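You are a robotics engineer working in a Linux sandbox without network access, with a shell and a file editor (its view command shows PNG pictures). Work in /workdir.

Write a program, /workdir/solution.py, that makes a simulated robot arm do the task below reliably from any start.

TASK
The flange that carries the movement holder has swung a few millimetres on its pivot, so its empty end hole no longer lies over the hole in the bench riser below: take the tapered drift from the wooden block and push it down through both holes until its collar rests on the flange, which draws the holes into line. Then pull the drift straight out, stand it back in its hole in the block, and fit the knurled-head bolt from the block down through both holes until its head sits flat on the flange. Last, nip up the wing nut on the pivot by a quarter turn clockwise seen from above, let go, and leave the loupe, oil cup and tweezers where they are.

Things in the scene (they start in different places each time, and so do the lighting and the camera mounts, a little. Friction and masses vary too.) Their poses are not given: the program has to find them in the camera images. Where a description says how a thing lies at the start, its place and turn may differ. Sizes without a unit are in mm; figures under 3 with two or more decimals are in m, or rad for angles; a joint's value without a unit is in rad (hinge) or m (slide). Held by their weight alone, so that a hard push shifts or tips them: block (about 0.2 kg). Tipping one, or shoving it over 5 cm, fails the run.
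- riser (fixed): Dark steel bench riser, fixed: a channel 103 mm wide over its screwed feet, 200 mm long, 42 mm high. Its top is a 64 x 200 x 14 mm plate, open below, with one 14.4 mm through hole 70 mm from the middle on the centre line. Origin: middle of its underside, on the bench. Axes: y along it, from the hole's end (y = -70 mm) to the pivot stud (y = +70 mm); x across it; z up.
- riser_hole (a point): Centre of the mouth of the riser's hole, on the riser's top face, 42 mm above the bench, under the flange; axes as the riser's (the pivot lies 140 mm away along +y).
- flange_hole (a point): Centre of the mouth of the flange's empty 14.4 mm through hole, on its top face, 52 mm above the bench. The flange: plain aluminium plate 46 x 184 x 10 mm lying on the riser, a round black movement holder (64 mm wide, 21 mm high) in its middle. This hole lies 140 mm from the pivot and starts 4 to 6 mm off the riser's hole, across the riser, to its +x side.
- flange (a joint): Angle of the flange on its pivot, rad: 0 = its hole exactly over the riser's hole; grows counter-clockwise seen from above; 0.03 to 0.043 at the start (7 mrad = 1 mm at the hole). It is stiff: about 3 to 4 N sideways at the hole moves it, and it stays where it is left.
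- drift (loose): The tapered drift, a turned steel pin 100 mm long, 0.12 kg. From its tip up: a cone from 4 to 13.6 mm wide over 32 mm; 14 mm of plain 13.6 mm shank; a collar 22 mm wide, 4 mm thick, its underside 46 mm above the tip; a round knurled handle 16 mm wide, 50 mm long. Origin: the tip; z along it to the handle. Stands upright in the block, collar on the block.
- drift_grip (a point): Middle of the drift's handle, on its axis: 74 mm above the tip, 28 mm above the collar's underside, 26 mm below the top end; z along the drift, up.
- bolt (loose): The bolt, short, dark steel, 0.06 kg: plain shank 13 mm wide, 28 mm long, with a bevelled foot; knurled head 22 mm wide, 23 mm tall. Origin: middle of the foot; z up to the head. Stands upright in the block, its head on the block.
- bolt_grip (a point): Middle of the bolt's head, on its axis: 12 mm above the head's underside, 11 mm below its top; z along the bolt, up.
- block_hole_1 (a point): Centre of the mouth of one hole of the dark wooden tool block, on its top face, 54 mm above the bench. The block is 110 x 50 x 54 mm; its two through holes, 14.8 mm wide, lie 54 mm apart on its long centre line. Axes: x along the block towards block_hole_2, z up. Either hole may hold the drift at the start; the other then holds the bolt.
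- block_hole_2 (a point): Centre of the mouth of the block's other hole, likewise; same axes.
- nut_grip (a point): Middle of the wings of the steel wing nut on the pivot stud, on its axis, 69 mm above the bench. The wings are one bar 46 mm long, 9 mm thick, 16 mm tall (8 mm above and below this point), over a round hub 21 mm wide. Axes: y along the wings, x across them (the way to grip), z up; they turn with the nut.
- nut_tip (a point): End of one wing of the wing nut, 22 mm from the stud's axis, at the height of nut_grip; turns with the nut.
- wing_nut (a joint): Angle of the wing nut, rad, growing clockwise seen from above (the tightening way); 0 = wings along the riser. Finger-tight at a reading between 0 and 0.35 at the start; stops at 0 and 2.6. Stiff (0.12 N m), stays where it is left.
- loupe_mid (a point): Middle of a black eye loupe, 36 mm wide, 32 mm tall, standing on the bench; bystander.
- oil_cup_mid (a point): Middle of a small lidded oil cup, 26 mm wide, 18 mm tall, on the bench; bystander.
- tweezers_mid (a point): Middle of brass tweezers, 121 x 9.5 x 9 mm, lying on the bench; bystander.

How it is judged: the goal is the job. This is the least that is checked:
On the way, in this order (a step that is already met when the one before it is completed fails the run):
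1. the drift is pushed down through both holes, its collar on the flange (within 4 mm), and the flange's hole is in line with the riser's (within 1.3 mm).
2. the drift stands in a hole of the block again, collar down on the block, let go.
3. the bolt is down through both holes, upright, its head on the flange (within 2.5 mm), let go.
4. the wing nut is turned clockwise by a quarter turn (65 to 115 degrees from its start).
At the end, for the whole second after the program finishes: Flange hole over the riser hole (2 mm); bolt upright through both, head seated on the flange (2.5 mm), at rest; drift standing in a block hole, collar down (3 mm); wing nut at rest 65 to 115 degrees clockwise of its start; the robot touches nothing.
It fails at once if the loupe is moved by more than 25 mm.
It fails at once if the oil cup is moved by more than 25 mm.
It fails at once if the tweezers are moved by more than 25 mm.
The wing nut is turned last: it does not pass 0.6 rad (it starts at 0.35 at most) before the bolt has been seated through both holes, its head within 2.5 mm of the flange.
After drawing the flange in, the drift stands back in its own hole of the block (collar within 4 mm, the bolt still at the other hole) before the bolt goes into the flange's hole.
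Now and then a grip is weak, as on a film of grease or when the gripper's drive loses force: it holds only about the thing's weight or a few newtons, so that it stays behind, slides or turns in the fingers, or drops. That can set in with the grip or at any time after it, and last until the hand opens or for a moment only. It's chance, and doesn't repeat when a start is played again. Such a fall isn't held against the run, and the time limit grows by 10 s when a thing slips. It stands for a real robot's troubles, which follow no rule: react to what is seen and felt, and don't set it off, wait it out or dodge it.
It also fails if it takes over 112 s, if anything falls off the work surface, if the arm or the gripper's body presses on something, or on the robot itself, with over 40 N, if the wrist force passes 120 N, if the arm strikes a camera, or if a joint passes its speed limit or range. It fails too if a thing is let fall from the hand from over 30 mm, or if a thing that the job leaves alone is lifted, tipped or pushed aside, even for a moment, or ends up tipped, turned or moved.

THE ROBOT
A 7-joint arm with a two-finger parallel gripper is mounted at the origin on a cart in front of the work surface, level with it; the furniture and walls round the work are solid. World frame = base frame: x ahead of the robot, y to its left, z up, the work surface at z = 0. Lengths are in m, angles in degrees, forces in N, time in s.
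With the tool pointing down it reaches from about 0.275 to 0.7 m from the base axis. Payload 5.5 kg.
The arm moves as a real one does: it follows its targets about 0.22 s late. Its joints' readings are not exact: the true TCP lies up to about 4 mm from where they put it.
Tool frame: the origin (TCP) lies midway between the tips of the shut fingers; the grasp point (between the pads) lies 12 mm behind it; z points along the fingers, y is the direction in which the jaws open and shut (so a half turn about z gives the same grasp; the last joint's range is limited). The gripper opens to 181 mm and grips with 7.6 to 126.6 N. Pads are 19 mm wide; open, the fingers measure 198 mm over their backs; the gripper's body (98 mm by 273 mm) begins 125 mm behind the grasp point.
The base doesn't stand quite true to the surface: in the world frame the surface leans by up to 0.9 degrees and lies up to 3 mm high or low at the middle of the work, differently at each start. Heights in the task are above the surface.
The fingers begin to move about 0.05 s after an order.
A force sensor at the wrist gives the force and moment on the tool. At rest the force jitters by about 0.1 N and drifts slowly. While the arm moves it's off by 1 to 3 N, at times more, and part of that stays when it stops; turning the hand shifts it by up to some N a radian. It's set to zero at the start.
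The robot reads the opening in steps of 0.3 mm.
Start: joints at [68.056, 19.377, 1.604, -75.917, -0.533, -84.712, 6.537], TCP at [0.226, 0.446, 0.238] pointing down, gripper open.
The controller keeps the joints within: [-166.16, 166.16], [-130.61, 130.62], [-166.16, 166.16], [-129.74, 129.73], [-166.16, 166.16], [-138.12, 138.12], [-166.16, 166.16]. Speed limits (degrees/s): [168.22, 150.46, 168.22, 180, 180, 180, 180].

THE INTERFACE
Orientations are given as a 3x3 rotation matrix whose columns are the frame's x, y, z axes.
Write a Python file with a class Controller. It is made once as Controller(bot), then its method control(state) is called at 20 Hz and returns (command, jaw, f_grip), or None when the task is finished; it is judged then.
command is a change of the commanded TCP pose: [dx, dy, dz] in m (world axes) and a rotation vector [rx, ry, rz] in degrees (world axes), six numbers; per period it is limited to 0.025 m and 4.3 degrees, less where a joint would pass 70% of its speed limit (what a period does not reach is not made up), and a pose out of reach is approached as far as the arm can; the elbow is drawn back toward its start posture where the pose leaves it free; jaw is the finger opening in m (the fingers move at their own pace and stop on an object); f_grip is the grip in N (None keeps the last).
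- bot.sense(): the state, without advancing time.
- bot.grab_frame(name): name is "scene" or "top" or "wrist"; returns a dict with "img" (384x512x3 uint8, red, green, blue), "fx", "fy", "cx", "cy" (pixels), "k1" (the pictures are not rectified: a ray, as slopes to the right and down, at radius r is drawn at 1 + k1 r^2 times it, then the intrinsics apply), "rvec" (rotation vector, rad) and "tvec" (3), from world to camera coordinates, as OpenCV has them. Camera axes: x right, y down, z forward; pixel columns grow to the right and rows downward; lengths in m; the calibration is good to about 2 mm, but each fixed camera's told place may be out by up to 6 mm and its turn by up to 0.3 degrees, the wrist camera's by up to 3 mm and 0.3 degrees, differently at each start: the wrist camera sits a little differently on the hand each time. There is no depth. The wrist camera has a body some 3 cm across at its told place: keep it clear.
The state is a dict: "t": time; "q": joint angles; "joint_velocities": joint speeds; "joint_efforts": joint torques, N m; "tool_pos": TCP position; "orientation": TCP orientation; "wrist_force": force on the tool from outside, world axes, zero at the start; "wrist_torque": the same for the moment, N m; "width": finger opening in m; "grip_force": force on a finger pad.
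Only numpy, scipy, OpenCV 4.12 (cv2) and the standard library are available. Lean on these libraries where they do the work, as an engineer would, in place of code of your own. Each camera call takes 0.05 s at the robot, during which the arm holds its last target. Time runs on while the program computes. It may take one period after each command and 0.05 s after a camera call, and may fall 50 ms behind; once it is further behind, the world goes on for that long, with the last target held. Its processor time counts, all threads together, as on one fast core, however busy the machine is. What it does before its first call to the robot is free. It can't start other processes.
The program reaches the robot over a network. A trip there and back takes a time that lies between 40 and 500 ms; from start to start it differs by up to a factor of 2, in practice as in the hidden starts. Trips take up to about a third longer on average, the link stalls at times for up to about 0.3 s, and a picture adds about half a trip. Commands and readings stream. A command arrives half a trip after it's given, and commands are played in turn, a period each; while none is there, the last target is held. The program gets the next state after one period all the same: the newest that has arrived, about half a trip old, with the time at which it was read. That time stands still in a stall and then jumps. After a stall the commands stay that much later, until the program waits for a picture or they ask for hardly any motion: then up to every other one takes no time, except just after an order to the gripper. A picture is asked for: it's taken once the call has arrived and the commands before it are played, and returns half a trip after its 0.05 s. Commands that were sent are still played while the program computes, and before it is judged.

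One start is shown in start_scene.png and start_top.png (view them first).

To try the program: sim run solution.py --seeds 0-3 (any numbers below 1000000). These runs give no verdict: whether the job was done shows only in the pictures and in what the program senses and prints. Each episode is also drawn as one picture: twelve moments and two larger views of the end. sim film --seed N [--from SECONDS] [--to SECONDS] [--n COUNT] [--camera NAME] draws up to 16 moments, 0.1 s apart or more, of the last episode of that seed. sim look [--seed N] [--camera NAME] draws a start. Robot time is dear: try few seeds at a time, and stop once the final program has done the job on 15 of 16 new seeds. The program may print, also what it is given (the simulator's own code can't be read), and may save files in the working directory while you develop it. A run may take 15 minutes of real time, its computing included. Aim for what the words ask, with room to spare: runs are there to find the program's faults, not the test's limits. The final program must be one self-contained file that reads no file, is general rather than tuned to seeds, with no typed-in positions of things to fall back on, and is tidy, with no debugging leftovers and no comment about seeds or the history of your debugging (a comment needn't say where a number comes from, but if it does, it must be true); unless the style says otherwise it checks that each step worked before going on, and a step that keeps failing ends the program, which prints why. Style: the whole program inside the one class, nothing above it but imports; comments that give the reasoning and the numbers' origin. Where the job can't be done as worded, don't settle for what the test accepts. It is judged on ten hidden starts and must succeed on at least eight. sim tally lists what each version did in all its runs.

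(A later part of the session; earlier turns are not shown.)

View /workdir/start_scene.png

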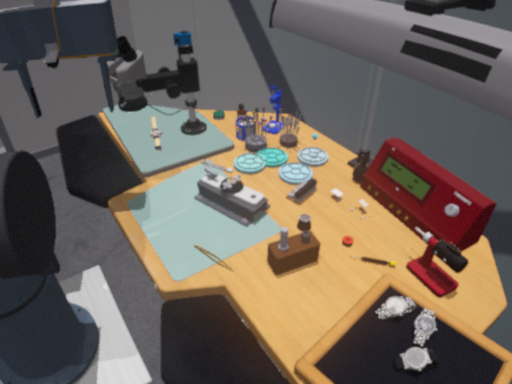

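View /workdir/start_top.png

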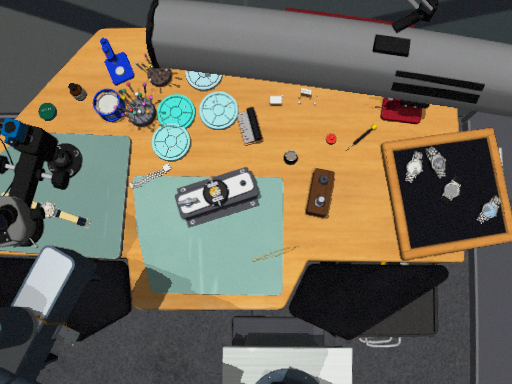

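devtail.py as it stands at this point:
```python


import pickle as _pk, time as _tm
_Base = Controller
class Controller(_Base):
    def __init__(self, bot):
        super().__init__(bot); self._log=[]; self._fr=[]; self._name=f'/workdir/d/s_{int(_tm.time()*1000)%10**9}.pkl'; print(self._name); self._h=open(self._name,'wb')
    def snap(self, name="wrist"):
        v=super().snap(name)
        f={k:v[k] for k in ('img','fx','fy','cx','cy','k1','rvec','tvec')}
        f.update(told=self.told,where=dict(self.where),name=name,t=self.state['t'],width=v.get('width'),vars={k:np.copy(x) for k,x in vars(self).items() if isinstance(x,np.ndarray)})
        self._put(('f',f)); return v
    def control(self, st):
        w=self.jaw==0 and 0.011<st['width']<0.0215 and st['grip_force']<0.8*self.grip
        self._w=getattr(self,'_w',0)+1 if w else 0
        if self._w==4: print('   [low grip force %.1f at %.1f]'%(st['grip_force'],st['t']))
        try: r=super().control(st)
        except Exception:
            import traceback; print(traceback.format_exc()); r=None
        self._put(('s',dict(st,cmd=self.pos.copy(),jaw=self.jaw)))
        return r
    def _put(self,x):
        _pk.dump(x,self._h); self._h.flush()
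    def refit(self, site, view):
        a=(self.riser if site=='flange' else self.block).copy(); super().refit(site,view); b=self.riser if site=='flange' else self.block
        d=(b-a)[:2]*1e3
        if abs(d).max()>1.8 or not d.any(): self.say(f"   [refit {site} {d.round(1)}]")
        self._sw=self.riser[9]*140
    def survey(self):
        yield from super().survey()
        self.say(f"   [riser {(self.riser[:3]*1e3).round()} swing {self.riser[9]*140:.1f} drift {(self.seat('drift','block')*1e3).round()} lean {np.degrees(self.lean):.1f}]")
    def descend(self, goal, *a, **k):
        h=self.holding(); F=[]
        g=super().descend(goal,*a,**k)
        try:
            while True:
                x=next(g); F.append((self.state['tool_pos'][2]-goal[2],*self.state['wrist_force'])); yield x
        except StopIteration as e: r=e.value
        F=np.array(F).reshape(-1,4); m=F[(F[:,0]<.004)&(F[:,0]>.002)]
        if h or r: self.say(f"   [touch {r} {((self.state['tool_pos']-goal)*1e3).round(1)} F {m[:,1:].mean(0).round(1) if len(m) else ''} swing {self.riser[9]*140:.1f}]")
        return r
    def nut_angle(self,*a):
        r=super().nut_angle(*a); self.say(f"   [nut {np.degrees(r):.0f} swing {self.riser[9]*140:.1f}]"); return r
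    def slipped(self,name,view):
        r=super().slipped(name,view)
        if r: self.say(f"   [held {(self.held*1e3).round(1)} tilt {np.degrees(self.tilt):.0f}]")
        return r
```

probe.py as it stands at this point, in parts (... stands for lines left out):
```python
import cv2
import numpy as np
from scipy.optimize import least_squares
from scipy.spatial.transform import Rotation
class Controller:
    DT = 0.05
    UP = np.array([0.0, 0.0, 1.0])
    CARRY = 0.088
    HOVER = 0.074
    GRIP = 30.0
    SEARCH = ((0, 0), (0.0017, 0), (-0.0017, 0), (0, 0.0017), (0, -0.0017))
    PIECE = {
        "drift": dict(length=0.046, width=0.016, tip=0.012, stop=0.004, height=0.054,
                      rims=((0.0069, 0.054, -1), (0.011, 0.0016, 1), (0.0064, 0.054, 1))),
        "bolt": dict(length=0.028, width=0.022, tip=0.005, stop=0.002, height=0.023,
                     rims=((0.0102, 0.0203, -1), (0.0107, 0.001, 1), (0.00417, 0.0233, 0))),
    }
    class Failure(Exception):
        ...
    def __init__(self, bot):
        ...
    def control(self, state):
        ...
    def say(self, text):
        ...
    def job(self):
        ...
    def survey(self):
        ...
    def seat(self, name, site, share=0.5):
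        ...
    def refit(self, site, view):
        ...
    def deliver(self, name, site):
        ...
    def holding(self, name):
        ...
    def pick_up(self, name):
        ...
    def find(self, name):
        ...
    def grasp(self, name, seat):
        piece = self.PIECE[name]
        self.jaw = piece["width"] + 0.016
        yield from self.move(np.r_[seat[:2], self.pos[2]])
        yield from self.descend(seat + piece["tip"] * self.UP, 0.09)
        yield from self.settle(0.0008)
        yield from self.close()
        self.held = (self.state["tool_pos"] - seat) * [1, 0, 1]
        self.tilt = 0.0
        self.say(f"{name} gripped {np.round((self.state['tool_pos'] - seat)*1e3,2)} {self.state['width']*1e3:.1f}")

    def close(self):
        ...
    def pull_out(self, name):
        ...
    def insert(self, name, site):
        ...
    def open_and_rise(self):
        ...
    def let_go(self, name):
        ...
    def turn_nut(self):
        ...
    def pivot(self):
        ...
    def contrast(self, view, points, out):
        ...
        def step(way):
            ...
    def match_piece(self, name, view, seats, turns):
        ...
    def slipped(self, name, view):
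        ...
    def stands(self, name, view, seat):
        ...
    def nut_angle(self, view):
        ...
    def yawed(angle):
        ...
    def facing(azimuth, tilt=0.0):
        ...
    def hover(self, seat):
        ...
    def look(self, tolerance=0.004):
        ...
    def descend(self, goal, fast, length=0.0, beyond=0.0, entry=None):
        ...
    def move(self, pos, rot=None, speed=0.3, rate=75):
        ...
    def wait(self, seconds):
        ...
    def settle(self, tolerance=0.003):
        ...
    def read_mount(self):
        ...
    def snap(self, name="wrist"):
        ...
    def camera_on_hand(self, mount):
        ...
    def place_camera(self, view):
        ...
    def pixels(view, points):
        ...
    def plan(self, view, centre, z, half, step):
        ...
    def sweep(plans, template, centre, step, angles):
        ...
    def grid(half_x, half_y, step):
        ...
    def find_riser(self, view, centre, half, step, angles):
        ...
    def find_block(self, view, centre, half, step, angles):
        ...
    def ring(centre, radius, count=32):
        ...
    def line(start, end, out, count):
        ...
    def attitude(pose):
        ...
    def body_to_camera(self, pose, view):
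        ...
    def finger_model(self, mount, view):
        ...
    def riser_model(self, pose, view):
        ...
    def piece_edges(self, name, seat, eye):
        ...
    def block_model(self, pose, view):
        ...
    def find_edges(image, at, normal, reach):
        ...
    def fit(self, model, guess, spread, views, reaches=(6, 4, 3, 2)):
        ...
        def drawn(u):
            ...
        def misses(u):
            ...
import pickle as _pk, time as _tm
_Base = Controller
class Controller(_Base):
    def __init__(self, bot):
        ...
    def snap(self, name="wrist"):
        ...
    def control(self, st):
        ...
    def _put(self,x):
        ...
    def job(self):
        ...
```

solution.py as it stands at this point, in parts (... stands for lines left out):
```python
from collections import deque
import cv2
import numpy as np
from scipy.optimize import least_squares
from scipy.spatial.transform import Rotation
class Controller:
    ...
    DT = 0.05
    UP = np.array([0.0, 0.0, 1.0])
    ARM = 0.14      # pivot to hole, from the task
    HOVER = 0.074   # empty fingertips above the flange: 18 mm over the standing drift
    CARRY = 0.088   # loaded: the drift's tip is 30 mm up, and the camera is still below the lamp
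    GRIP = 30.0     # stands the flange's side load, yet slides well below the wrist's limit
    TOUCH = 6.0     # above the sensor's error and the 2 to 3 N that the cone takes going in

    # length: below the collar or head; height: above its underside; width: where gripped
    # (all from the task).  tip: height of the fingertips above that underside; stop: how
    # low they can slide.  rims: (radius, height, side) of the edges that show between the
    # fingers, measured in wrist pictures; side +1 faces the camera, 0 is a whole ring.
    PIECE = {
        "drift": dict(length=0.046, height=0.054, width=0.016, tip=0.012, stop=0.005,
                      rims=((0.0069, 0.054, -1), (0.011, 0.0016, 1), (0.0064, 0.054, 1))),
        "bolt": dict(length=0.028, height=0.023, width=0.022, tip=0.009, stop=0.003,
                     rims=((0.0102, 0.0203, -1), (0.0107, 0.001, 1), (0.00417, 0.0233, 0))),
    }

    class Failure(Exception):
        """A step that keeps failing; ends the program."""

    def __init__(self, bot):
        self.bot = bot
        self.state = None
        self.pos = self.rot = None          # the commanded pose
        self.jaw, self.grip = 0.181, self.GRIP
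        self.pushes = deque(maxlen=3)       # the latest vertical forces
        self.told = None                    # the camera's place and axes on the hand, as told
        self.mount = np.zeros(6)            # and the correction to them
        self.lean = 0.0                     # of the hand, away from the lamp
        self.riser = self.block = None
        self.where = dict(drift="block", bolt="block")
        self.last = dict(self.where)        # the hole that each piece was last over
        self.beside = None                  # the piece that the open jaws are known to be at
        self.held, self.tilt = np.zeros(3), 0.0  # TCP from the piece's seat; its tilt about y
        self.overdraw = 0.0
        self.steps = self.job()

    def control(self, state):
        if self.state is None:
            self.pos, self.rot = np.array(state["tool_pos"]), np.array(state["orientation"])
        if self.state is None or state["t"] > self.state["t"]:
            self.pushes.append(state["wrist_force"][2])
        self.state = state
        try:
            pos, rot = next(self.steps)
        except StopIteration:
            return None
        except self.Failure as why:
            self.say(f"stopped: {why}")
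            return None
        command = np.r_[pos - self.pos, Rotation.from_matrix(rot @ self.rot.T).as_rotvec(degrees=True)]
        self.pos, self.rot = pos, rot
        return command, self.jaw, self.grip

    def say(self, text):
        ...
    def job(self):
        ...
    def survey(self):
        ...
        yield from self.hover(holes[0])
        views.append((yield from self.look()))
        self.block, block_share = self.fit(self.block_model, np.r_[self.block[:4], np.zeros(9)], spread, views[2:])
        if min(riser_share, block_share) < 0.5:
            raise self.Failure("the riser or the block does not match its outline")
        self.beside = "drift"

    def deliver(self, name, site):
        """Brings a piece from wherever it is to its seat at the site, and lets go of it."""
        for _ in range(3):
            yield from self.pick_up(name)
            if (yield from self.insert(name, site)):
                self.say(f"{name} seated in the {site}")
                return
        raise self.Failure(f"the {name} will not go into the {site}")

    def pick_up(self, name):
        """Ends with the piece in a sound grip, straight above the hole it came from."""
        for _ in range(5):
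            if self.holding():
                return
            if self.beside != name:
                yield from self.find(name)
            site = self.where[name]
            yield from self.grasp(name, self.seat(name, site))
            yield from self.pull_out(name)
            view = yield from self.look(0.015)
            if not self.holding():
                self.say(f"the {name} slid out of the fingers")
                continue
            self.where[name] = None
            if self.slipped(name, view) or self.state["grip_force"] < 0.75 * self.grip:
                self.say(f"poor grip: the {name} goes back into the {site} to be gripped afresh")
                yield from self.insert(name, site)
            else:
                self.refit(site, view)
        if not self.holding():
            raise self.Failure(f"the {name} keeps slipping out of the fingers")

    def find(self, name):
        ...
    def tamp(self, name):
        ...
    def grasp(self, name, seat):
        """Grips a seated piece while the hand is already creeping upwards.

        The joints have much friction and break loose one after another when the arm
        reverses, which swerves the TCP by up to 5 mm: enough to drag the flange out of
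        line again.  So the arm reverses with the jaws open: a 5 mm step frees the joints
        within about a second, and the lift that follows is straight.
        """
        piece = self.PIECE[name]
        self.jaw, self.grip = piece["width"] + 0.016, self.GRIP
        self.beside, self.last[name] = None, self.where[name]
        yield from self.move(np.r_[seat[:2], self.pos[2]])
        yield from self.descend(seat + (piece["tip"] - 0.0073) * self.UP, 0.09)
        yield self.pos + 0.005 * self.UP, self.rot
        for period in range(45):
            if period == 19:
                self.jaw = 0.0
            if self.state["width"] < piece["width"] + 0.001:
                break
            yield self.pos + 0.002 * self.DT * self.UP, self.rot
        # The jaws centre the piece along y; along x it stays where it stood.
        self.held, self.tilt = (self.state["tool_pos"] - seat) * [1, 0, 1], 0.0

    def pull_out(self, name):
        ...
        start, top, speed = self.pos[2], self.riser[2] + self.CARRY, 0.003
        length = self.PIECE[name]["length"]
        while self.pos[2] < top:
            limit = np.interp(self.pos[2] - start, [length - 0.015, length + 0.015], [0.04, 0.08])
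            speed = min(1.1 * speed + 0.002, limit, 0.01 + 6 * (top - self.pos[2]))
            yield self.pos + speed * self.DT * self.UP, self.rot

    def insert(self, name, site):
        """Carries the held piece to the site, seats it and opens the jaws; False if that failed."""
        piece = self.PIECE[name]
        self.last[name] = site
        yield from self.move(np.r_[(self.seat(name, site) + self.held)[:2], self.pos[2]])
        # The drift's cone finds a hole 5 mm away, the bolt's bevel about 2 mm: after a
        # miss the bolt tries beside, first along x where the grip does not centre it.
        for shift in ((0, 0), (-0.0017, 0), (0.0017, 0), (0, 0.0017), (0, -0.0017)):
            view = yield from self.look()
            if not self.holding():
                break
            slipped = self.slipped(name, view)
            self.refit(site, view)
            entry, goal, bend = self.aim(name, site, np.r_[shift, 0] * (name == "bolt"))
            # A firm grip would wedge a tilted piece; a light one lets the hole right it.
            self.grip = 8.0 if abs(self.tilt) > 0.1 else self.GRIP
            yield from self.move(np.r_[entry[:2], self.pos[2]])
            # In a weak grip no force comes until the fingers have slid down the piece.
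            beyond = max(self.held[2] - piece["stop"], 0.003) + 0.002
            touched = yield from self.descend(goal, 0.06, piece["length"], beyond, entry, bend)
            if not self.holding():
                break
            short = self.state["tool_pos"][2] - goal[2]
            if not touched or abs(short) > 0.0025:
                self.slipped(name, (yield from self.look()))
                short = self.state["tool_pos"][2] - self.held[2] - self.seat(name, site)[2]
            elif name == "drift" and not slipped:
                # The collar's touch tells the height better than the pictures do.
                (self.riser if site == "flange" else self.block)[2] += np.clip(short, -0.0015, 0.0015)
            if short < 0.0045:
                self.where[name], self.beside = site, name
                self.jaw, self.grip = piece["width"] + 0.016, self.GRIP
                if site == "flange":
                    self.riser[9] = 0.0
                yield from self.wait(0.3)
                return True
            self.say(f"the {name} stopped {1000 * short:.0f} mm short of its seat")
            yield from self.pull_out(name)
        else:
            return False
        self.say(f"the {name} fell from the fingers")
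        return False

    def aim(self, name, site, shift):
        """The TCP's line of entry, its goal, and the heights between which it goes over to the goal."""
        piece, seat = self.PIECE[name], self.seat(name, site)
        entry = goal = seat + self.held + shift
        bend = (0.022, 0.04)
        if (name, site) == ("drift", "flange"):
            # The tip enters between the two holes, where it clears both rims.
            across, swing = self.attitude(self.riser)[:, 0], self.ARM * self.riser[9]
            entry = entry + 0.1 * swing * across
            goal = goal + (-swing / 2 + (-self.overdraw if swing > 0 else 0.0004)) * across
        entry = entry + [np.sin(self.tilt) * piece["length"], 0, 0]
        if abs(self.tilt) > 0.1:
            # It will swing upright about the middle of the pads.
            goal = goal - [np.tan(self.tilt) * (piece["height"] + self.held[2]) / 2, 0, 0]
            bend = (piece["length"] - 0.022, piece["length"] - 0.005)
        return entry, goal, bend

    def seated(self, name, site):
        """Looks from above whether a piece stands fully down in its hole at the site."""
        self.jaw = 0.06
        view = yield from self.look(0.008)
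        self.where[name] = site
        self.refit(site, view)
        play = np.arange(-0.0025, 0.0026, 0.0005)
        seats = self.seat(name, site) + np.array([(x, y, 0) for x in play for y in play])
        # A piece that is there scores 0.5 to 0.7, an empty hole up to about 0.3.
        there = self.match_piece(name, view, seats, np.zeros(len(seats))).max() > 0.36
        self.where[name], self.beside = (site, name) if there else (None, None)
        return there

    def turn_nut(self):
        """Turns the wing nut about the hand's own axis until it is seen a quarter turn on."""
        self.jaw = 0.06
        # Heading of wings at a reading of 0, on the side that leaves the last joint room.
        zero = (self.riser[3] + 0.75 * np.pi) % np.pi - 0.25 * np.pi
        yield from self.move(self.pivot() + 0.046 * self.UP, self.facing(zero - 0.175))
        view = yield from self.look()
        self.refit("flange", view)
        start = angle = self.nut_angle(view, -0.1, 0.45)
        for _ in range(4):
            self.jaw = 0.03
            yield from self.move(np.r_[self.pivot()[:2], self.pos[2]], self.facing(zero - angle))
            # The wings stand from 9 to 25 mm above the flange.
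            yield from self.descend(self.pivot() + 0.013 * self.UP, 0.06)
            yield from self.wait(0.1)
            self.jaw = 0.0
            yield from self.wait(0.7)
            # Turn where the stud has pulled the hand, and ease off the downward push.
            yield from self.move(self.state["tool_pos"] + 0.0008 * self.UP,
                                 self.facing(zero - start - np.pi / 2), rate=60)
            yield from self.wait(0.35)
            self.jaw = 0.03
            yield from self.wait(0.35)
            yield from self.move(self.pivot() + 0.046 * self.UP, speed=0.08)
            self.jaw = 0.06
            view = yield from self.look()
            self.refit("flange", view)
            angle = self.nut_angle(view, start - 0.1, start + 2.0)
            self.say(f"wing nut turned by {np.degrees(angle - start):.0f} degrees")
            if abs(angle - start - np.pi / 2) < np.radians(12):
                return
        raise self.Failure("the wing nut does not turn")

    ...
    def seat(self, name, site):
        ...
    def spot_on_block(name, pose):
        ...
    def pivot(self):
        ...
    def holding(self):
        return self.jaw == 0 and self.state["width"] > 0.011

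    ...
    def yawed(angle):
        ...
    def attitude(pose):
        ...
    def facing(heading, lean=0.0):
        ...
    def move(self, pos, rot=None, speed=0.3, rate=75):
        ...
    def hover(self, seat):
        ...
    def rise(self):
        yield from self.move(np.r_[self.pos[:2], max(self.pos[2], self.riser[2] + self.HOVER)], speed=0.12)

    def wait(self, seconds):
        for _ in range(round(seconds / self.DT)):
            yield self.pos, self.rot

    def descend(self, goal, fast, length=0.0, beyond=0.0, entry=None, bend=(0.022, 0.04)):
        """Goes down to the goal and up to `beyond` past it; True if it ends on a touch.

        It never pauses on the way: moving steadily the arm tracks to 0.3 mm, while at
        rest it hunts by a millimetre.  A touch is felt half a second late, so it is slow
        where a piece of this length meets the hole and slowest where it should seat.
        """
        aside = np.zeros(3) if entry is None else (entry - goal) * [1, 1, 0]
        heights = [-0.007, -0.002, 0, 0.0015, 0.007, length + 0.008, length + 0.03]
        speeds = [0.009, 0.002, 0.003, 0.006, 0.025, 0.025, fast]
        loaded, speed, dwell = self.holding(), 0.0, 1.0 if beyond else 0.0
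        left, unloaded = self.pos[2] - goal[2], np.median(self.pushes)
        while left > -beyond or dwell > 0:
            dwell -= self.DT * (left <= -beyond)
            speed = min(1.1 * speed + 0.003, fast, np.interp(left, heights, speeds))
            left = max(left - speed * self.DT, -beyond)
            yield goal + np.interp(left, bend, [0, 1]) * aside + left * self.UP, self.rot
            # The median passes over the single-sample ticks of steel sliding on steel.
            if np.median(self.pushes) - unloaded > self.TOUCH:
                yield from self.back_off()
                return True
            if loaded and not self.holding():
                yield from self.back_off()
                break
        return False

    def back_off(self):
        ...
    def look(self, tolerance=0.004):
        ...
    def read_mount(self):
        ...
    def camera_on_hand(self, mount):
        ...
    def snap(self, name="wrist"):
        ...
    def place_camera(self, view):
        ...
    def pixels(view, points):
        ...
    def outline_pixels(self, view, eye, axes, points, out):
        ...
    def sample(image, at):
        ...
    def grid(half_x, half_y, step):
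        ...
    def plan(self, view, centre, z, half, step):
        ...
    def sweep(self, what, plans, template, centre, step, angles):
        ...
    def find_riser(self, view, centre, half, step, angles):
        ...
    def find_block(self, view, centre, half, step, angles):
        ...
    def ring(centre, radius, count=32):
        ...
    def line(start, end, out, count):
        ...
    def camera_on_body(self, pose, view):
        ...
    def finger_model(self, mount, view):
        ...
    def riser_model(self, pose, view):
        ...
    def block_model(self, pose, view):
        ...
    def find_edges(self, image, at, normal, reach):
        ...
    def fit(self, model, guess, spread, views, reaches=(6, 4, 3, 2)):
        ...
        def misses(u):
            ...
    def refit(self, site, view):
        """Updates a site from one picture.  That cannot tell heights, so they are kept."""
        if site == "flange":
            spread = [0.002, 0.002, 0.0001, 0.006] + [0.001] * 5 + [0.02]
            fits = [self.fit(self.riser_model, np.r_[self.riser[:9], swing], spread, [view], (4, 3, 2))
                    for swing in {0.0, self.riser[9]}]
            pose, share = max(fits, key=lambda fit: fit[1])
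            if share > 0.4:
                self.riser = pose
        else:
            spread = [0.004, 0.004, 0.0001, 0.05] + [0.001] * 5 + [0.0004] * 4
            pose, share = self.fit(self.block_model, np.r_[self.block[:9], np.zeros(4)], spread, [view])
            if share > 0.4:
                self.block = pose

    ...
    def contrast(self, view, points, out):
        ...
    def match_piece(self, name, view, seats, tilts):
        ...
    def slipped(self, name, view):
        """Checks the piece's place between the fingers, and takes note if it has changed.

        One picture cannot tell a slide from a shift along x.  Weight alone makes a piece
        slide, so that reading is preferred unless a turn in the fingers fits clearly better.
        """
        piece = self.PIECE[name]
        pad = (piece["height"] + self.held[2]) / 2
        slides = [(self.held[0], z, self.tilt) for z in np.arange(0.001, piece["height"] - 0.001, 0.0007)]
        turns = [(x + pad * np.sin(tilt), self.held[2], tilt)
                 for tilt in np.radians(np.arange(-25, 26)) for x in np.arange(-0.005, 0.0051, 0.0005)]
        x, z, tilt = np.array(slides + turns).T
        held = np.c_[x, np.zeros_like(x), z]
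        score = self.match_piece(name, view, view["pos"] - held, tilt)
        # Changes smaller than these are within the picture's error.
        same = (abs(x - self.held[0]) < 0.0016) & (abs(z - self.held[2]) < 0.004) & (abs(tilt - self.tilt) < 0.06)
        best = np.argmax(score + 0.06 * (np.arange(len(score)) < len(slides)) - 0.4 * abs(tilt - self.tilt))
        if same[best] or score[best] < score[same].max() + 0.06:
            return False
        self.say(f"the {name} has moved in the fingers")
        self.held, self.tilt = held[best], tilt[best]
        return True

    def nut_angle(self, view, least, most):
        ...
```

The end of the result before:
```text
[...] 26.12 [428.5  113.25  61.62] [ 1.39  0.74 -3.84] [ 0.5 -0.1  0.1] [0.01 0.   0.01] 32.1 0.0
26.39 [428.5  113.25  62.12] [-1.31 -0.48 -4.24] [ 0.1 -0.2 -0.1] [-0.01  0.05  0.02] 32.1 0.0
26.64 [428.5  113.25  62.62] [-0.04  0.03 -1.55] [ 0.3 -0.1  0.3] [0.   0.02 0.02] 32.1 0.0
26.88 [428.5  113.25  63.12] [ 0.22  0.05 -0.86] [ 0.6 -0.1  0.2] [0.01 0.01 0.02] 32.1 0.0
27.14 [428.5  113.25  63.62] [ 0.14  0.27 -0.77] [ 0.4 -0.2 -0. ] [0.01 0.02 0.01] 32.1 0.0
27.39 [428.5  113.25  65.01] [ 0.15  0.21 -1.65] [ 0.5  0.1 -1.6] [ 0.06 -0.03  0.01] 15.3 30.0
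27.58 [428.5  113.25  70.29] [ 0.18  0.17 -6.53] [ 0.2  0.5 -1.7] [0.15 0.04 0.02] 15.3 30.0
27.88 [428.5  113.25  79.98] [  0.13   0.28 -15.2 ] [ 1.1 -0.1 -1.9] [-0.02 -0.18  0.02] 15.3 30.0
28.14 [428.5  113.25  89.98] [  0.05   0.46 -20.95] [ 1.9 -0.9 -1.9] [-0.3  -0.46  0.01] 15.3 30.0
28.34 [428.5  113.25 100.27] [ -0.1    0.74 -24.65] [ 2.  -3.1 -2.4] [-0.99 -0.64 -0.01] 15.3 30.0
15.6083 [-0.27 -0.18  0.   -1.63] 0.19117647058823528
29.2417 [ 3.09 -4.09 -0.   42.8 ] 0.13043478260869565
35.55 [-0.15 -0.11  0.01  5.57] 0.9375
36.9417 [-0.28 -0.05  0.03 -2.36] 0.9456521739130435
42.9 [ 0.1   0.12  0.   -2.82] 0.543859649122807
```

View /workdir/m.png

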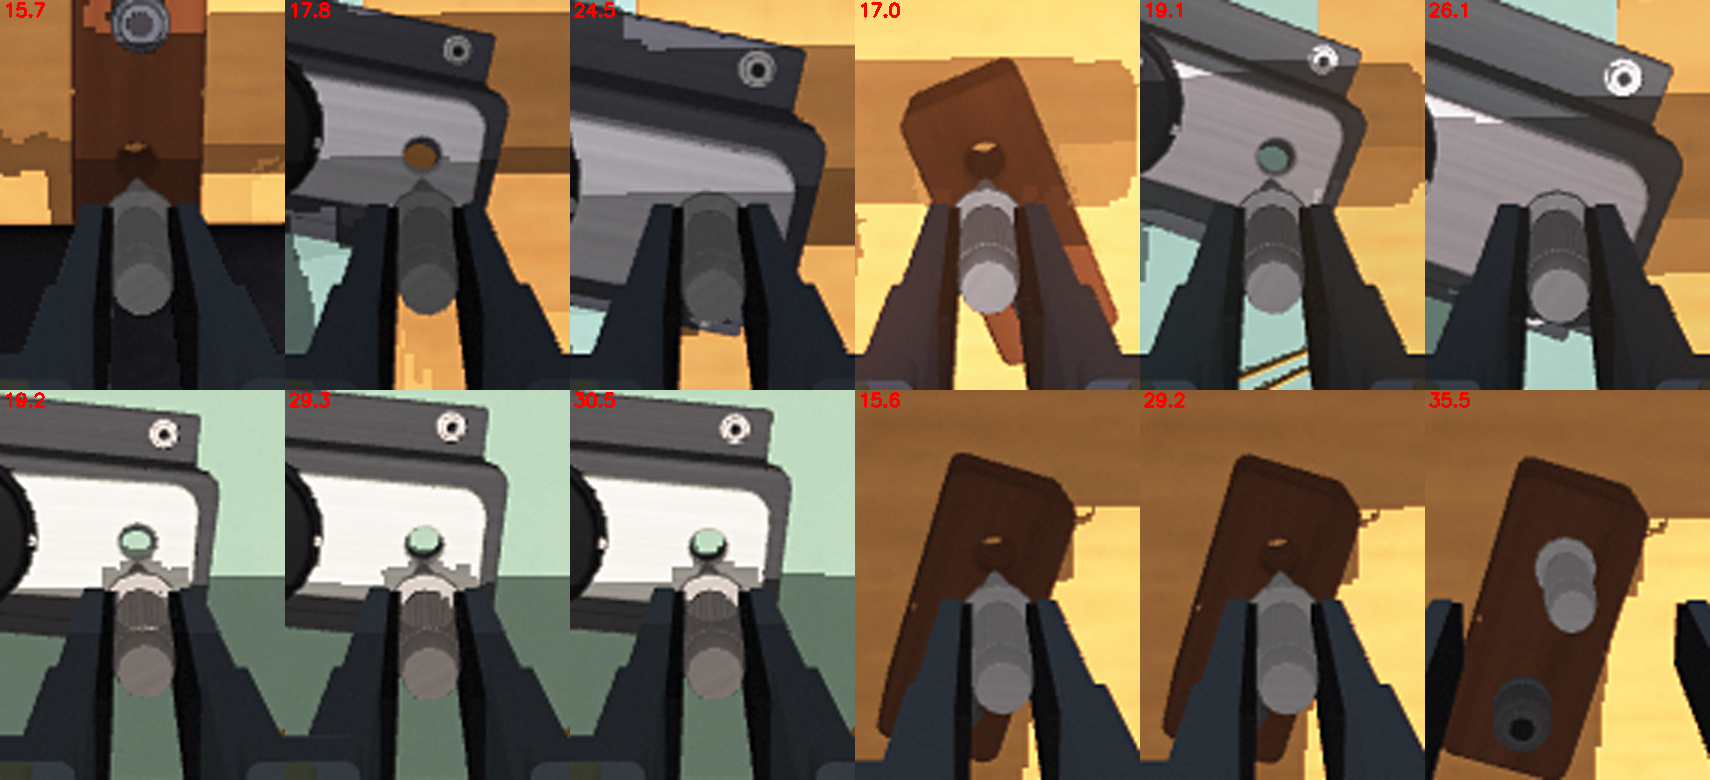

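```bash
cd /workdir; python3 - <<'E'
s=open('solution.py').read()
def R(a,b):
    global s
    assert a in s,a
    s=s.replace(a,b)
R('''        else:
            spread = [0.004, 0.004, 0.0001, 0.05]''','''        elif not self.holding():  # a held piece hides too much of the block
            spread = [0.004, 0.004, 0.0001, 0.05]''')
R("+ 0.0008 * self.UP,","+ 0.0018 * self.UP,")
open('solution.py','w').write(s)
s=open('devtail.py').read()
s=s.replace("or not d.any():","or (not d.any() and not (site=='block' and self.holding())):")
open('devtail.py','w').write(s)
E
cat > inj.py <<'E'
_Dev=Controller
class Controller(_Dev):
    done=set(); n=0; cur=None
    def aim(self,name,site,shift):
        self.cur=(name,site)
        if MODE==0 and name=='bolt' and site=='flange' and 'aim' not in self.done:
            self.done.add('aim'); shift=shift+[0.0,0.004,0]; self.say('INJECT mis-aim')
        return super().aim(name,site,shift)
    def control(self,st):
        r=super().control(st)
        if r is None: return r
        for key,h in ({('drift','flange'):0.058} if MODE==0 else {('drift','block'):0.058,('bolt','flange'):0.024}).items():
            if self.cur==key and key not in self.done and self.holding() and self.pos[2]-self.held[2]-self.seat(*key)[2]<h:
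                self.done.add(key); self.n=7; self.say('INJECT drop')
        if self.n: self.n-=1; return r[0],0.026,r[2]
        if MODE==0 and self.where['bolt']=='flange' and 'nut' not in self.done and np.linalg.norm(self.pos-self.pivot())<0.03:
            self.nut=True; return r[0],max(r[1],0.06),r[2]
        if getattr(self,'nut',0): self.done.add('nut')
        return r
E
for m in 0 1; do (cat solution.py devtail.py; echo "MODE=$m"; cat inj.py) > inj$m.py; done; sim run inj0.py --seeds 13 & sim run inj1.py --seeds 18 > o1.txt; wait; cat o1.txt
```

```text
seed 13: ran (104.76 s, 2.85 s of it while the program computed)
  peaks (forces smoothed over 0.04 s; joint_speed as a share of its limit): {'wrist_N': 61.81, 'joint_speed': 0.18}
  printed:
    /workdir/d/s_222008246.pkl
      8.8 s     [riser [530.  72.  51.] swing 4.5 drift [ 557. -120.   51.] lean 0.8]
     18.1 s  INJECT drop
     18.9 s     [touch False [ 3.6 -0.4 49. ] F  swing 4.5]
     18.9 s  the drift fell from the fingers
     24.7 s     [touch True [0.4 0.2 0.6] F [ 0.2  0.3 -0.1] swing 1.0]
     37.3 s     [touch True [ 0.4  0.2 -0.2] F [ 3.5 -0.7 -0.7] swing 1.0]
     37.6 s  drift seated in the flange
     42.1 s  drift out again, holes 0.5 mm apart
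     50.1 s     [touch True [ 0.4  0.1 -7.9] F [ 0.   0.5 -1.1] swing 0.5]
     51.1 s  drift seated in the block
     61.4 s  INJECT mis-aim
     64.2 s     [touch True [ 2.2 -0.  26.9] F  swing 0.4]
     64.6 s  the bolt stopped 23 mm short of its seat
     66.8 s  the bolt has moved in the fingers
     66.8 s     [held [1.7 0.  8.9] tilt 6]
     70.0 s     [touch True [ 3.6  0.3 12.7] F  swing -5.4]
     70.5 s  the bolt stopped 7 mm short of its seat
     75.7 s     [touch True [ 3.6  0.2 16.1] F  swing -6.0]
     76.0 s  the bolt has moved in the fingers
     76.0 s     [held [2.1 0.  8.9] tilt -5]
     76.0 s  the bolt stopped 11 mm short of its seat
     81.5 s     [touch True [1.7 0.1 9.9] F  swing -5.9]
     81.9 s  the bolt stopped 7 mm short of its seat
     87.6 s     [touch True [1.6 0.1 6.9] F  swing -4.0]
     87.9 s  the bolt stopped 6 mm short of its seat
     94.0 s     [touch True [ 3.3 -0.3  5.5] F  swing -2.6]
     95.0 s  bolt seated in the flange
    100.2 s     [touch True [ 0.4  0.  17.5] F  swing 10.6]
    103.0 s  stopped: the bolt has fallen and stands in neither of its holes
seed 13 drawn, picture: /workdir/pics/film_30_13.png
1 run
seed 18: ran (81.75 s, 2.05 s of it while the program computed)
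  peaks (forces smoothed over 0.04 s; joint_speed as a share of its limit): {'wrist_N': 118.42, 'joint_speed': 0.29}
  printed:
    /workdir/d/s_222008759.pkl
      9.4 s     [riser [479.  44.  52.] swing 6.0 drift [ 515. -109.   53.] lean 0.0]
     22.5 s     [touch True [ 0.4  0.2 -0.6] F [ 2.8 -2.3 -0.5] swing 5.8]
     22.8 s  drift seated in the flange
     27.4 s  drift out again, holes 0.2 mm apart
     30.3 s  INJECT drop
     31.1 s     [touch False [ 0.2  0.3 48.8] F  swing 0.2]
     31.1 s  the drift fell from the fingers
     43.2 s     [touch True [ 0.3  0.1 -0.2] F [ 0.4  0.1 -1.4] swing 0.2]
     43.5 s  drift seated in the block
     55.9 s  INJECT drop
     56.7 s     [touch False [ 0.2  0.3 16. ] F  swing 0.1]
     56.7 s  the bolt fell from the fingers
     69.0 s     [touch True [ 0.2  0.2 -0.2] F [ 0.3  0.  -0.7] swing 0.3]
     69.2 s  bolt seated in the flange
     72.8 s     [nut 11 swing 0.8]
     79.8 s     [nut 101 swing 0.5]
     79.8 s  wing nut turned by 89 degrees
     79.8 s  done
seed 18 drawn, picture: /workdir/pics/film_29_18.png
1 run
```

```bash
cd /workdir; python3 - <<'E'
s=open('solution.py').read()
def R(a,b):
    global s
    assert s.count(a)==1,a
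    s=s.replace(a,b)
def B(a,b,new):
    global s
    i=s.index(a);j=s.index(b,i);s=s[:i]+new+s[j:]
B('    def deliver(','    def pick_up(','''    def deliver(self, name, site):
        """Brings a piece from wherever it is to its seat at the site, and lets go of it."""
        for _ in range(3):
            yield from self.pick_up(name)
            yield from self.insert(name, site)
            if self.beside != name and not self.holding():
                yield from self.find(name)  # it may have dropped straight home
            if self.where[name] == site:
                self.say(f"{name} seated in the {site}")
                return
        raise self.Failure(f"the {name} will not go into the {site}")

''')
B('    def insert(','    def seated(','''    def insert(self, name, site):
        """Carries the held piece to the site and, if it goes down there, opens the jaws."""
        piece = self.PIECE[name]
        self.last[name] = site
        yield from self.move(np.r_[(self.seat(name, site) + self.held)[:2], self.pos[2]])
        # The drift's cone finds a hole 5 mm away, the bolt's bevel about 2 mm: after two
        # misses the bolt tries beside, along x where the grip does not centre it.
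        for shift in (0, 0, -0.002, 0.002):
            view = yield from self.look()
            if not self.holding():
                break
            slipped = self.slipped(name, view)
            self.refit(site, view)
            goal = self.seat(name, site) + self.held + [shift * (name == "bolt"), 0, 0]
            heights, asides = self.way_in(name, site)
            yield from self.move(np.r_[(goal + asides[-1])[:2], self.pos[2]])
            # In a weak grip no force comes until the fingers have slid down the piece.
            beyond = max(self.held[2] - piece["stop"], 0.003) + 0.002
            touched = yield from self.descend(goal, 0.06, beyond, (heights, asides))
            if not self.holding():
                break
            felt = self.state["tool_pos"][2]
            short = felt - goal[2]
            if touched and abs(short) < 0.0025:
                if name == "drift" and not slipped:
                    # The collar's touch tells the height better than the pictures do.
                    (self.riser if site == "flange" else self.block)[2] += np.clip(short, -0.0015, 0.0015)
            elif touched and short > piece["length"] - 0.013:
                # It stands on a rim, and the arm's overrun pushes it up between the fingers.
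                yield from self.wait(0.6)
                self.held[2] += self.state["tool_pos"][2] - felt
            elif not touched or name == "drift":
                self.slipped(name, (yield from self.look()))
                short = self.state["tool_pos"][2] - self.held[2] - self.seat(name, site)[2]
            if short < piece["home"]:
                self.where[name], self.beside = site, name
                self.jaw = piece["width"] + 0.016
                if site == "flange":
                    self.riser[9] = 0.0
                yield from self.wait(0.3)
                return
            self.say(f"the {name} stopped {1000 * short:.0f} mm short of its seat")
            yield from self.pull_out(name)
        if not self.holding():
            self.say(f"the {name} fell from the fingers")

    def way_in(self, name, site):
        """Heights above the seat, up to the mouth, and how far aside the hand goes at each."""
        length, swing = self.PIECE[name]["length"], self.ARM * self.riser[9]
        heights, across = [0, length], np.zeros(2)
        if site == "flange" and name == "drift":
            # The tip enters between the two holes, where it clears both rims.
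            past = -self.overdraw if swing > 0 else 0.0004
            heights, across = [0, 0.022, 0.04, length], np.array([past, past, 0.6 * swing, 0.6 * swing]) - swing / 2
        elif site == "flange" and abs(swing) > 0.0015:
            # A miss has dragged the flange aside: the bolt's foot enters the flange
            # and brings it back before going on into the riser, 10 mm down.
            past = -0.001 * np.sign(swing)
            heights, across = [0, 0.016, 0.0215, 0.0255, length], np.array([0, past, past, swing, swing]) - swing / 2
        # A piece that has turned in the fingers goes in along its own axis.
        return heights, np.outer(across, self.attitude(self.riser)[:, 0]) + np.outer(heights, [np.sin(self.tilt), 0, 0])

''')
B('    def descend(','    def look(','''    def descend(self, goal, fast, beyond=0.0, way=None):
        """Goes down to the goal and up to `beyond` past it; True if it ends on a touch.

        It never pauses on the way: moving steadily the arm tracks to 0.3 mm, while at
        rest it hunts by a millimetre.  A touch is felt half a second late, so it is slow
        once a piece meets the hole and slowest where it should seat.
        """
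        heights, asides = way or ([0.0], np.zeros((1, 3)))
        stages = [-0.007, -0.002, 0, 0.0015, 0.007, heights[-1] + 0.008, heights[-1] + 0.03]
        speeds = [0.009, 0.002, 0.003, 0.006, 0.022, 0.022, fast]

        def place(left):
            return goal + [np.interp(left, heights, asides[:, 0]), np.interp(left, heights, asides[:, 1]), left]

        loaded, speed, dwell = self.holding(), 0.0, 1.0 if beyond else 0.0
        left, unloaded = self.pos[2] - goal[2], np.median(self.pushes)
        while left > -beyond or dwell > 0:
            dwell -= self.DT * (left <= -beyond)
            slope = np.linalg.norm((place(left) - place(left - 0.001))[:2]) / 0.001
            speed = min(1.1 * speed + 0.003, fast, np.interp(left, stages, speeds), 0.005 / max(slope, 0.01))
            left = max(left - speed * self.DT, -beyond)
            yield place(left), self.rot
            if loaded and not self.holding():
                # The jaws have snapped shut above the fallen piece: keep them from ramming it.
                self.jaw = 0.06
                yield from self.back_off(0.015)
                break
            # The median passes over the single-sample ticks of steel sliding on steel.
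            if np.median(self.pushes) - unloaded > self.TOUCH:
                yield from self.back_off(0.0004)
                return True
        return False

    def back_off(self, lift):
        """Takes back the lead that the target has on the arm, as fast as commands allow."""
        height = self.state["tool_pos"][2] + lift
        while self.pos[2] < height:
            yield np.r_[self.pos[:2], min(self.pos[2] + 0.015, height)], self.rot

''')
R("self.jaw, self.grip = 0.181, self.GRIP","self.jaw = 0.181")
R('self.jaw, self.grip = piece["width"] + 0.016, self.GRIP','self.jaw = piece["width"] + 0.016')
R("return command, self.jaw, self.grip","return command, self.jaw, self.GRIP")
R("0.75 * self.grip","0.75 * self.GRIP")
R("tip=0.012, stop=0.005,","tip=0.012, stop=0.005, home=0.0045,")
R("tip=0.009, stop=0.003,","tip=0.009, stop=0.003, home=0.015,")
R('''    # low they can slide.  rims: (radius, height, side) of the edges that show between the
    # fingers, measured in wrist pictures; side +1 faces the camera, 0 is a whole ring.''','''    # low they can slide.  home: how near its seat it may be let go (a bolt that has wedged
    # inside the lower hole rights itself and drops the rest).  rims: (radius, height, side)
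    # of the edges that show between the fingers, measured in wrist pictures; side +1 faces
    # the camera, 0 is a whole ring.''')
R('''        slides = [(self.held[0], z, self.tilt) for z in np.arange(0.001, piece["height"] - 0.001, 0.0007)]
''','''        lowest = 0.001 if name == "drift" else -piece["length"]  # the collar stops the fingers
        slides = [(self.held[0], z, self.tilt) for z in np.arange(lowest, piece["height"] - 0.001, 0.0007)]
''')
R('''        return self.jaw == 0 and self.state["width"] > 0.011''','''        return self.jaw == 0 and self.state["width"] > 0.012''')
open('solution.py','w').write(s)
s=open('devtail.py').read().replace("0.8*self.grip","0.8*self.GRIP");open('devtail.py','w').write(s)
s=open('inj.py').read()
i=s.index("    def aim");j=s.index("    def control")
s=s[:i]+'''    def way_in(self,name,site):
        self.cur=(name,site);h,a=super().way_in(name,site)
        if MODE!=1 and name=='bolt' and site=='flange' and 'aim' not in self.done:
            self.done.add('aim'); a=a+([0,0.004,0] if MODE==0 else [.004,0,0]); self.say('INJECT mis-aim')
        return h,a
'''+s[j:]
s=s.replace("({('drift','flange'):0.058} if MODE==0 else {('drift','block'):0.058,('bolt','flange'):0.024})","[{('drift','flange'):0.058},{('drift','block'):0.058,('bolt','flange'):0.024},{}][MODE]").replace("self.n=7","self.n=4").replace("r[0],0.026,r[2]","r[0],0.024,r[2]")
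open('inj.py','w').write(s)
E
for m in 0 1 2; do (cat solution.py devtail.py; echo "MODE=$m"; cat inj.py) > inj$m.py; done; sim run inj0.py --seeds 13 >o0.txt & sim run inj2.py --seeds 16 > o2.txt & sim run inj1.py --seeds 18 > o1.txt; wait; cat o0.txt o1.txt o2.txt
```

```text
seed 13: ran (92.73 s, 2.52 s of it while the program computed)
  peaks (forces smoothed over 0.04 s; joint_speed as a share of its limit): {'wrist_N': 53.45, 'joint_speed': 0.36}
  printed:
    /workdir/d/s_222404994.pkl
      9.1 s     [riser [530.  72.  51.] swing 4.4 drift [ 557. -120.   51.] lean 0.8]
     18.4 s  INJECT drop
     19.2 s     [touch False [ 0.7  0.2 53.3] F  swing 4.5]
     19.2 s  the drift fell from the fingers
     25.0 s     [touch True [0.4 0.1 0.8] F [ 0.4  0.3 -0.1] swing 1.2]
     25.8 s  drift seated in the flange
     32.1 s  drift out again, holes 1.2 mm apart
     37.9 s     [touch True [-1.6  0.5 -0.3] F [ 3.4 -0.8 -0.2] swing 1.2]
     38.2 s  drift seated in the flange
     42.7 s  drift out again, holes 0.1 mm apart
     49.5 s     [touch True [ 0.6 -0.1 -0.4] F [ 0.3  0.4 -1.2] swing -0.1]
     49.8 s  drift seated in the block
     60.3 s  INJECT mis-aim
     63.0 s     [touch True [ 1.6  4.  27.1] F  swing -0.0]
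     63.6 s  the bolt stopped 27 mm short of its seat
     70.9 s     [touch True [ 6.7 -0.5  2.5] F [-6.7 -1.7  4.2] swing -4.8]
     71.2 s  bolt seated in the flange
     75.0 s     [nut 18 swing 1.0]
     82.2 s     [nut 21 swing 1.0]
     82.2 s  wing nut turned by 2 degrees
     90.9 s     [nut 105 swing 1.1]
     90.9 s  wing nut turned by 86 degrees
     90.9 s  done
seed 13 drawn, picture: /workdir/pics/film_32_13.png
1 run
seed 18: ran (58.06 s, 2.06 s of it while the program computed)
  peaks (forces smoothed over 0.04 s; joint_speed as a share of its limit): {'wrist_N': 30.99, 'joint_speed': 0.3}
  printed:
    /workdir/d/s_222405031.pkl
      9.5 s     [riser [479.  44.  52.] swing 6.0 drift [ 515. -109.   53.] lean 0.0]
     22.9 s     [touch True [-3.2  1.4 -0.5] F [ 3.  -2.  -0.7] swing 6.1]
     23.2 s  drift seated in the flange
     27.8 s  drift out again, holes 0.1 mm apart
     30.7 s  INJECT drop
     31.4 s     [touch False [ 0.2  0.3 53.1] F  swing 0.1]
     31.4 s  the drift fell from the fingers
     31.9 s  drift seated in the block
     44.4 s  INJECT drop
     45.0 s     [touch False [ 0.2  0.3 19.6] F  swing -0.0]
     45.0 s  the bolt fell from the fingers
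     45.9 s  bolt seated in the flange
     49.0 s     [nut 11 swing -0.1]
     56.1 s     [nut 101 swing -0.8]
     56.1 s  wing nut turned by 89 degrees
     56.1 s  done
seed 18 drawn, picture: /workdir/pics/film_33_18.png
1 run
seed 16: ran (71.05 s, 1.81 s of it while the program computed)
  peaks (forces smoothed over 0.04 s; joint_speed as a share of its limit): {'wrist_N': 30.65, 'joint_speed': 0.29}
  printed:
    /workdir/d/s_222404979.pkl
      9.5 s     [riser [550.  76.  52.] swing 5.4 drift [ 582. -170.   55.] lean 4.8]
     22.7 s     [touch True [-2.9  0.7  0.4] F [ 2.7  0.  -0.6] swing 5.4]
     23.0 s  drift seated in the flange
     27.6 s  drift out again, holes 0.8 mm apart
     36.4 s     [touch True [ 0.2  0.2 -8. ] F [-0.5  0.1 -1.2] swing 0.8]
     37.3 s  drift seated in the block
     48.2 s  INJECT mis-aim
     50.9 s     [touch True [ 5.5  0.2 26.2] F  swing 0.8]
     51.5 s  the bolt stopped 26 mm short of its seat
     58.0 s     [touch True [-1.   0.4  1.7] F [2.4 0.1 0.1] swing 2.7]
     58.3 s  bolt seated in the flange
     62.1 s     [nut 0 swing 1.8]
     69.2 s     [nut 91 swing 1.5]
     69.2 s  wing nut turned by 90 degrees
     69.2 s  done
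seed 16 drawn, picture: /workdir/pics/film_31_16.png
1 run
```

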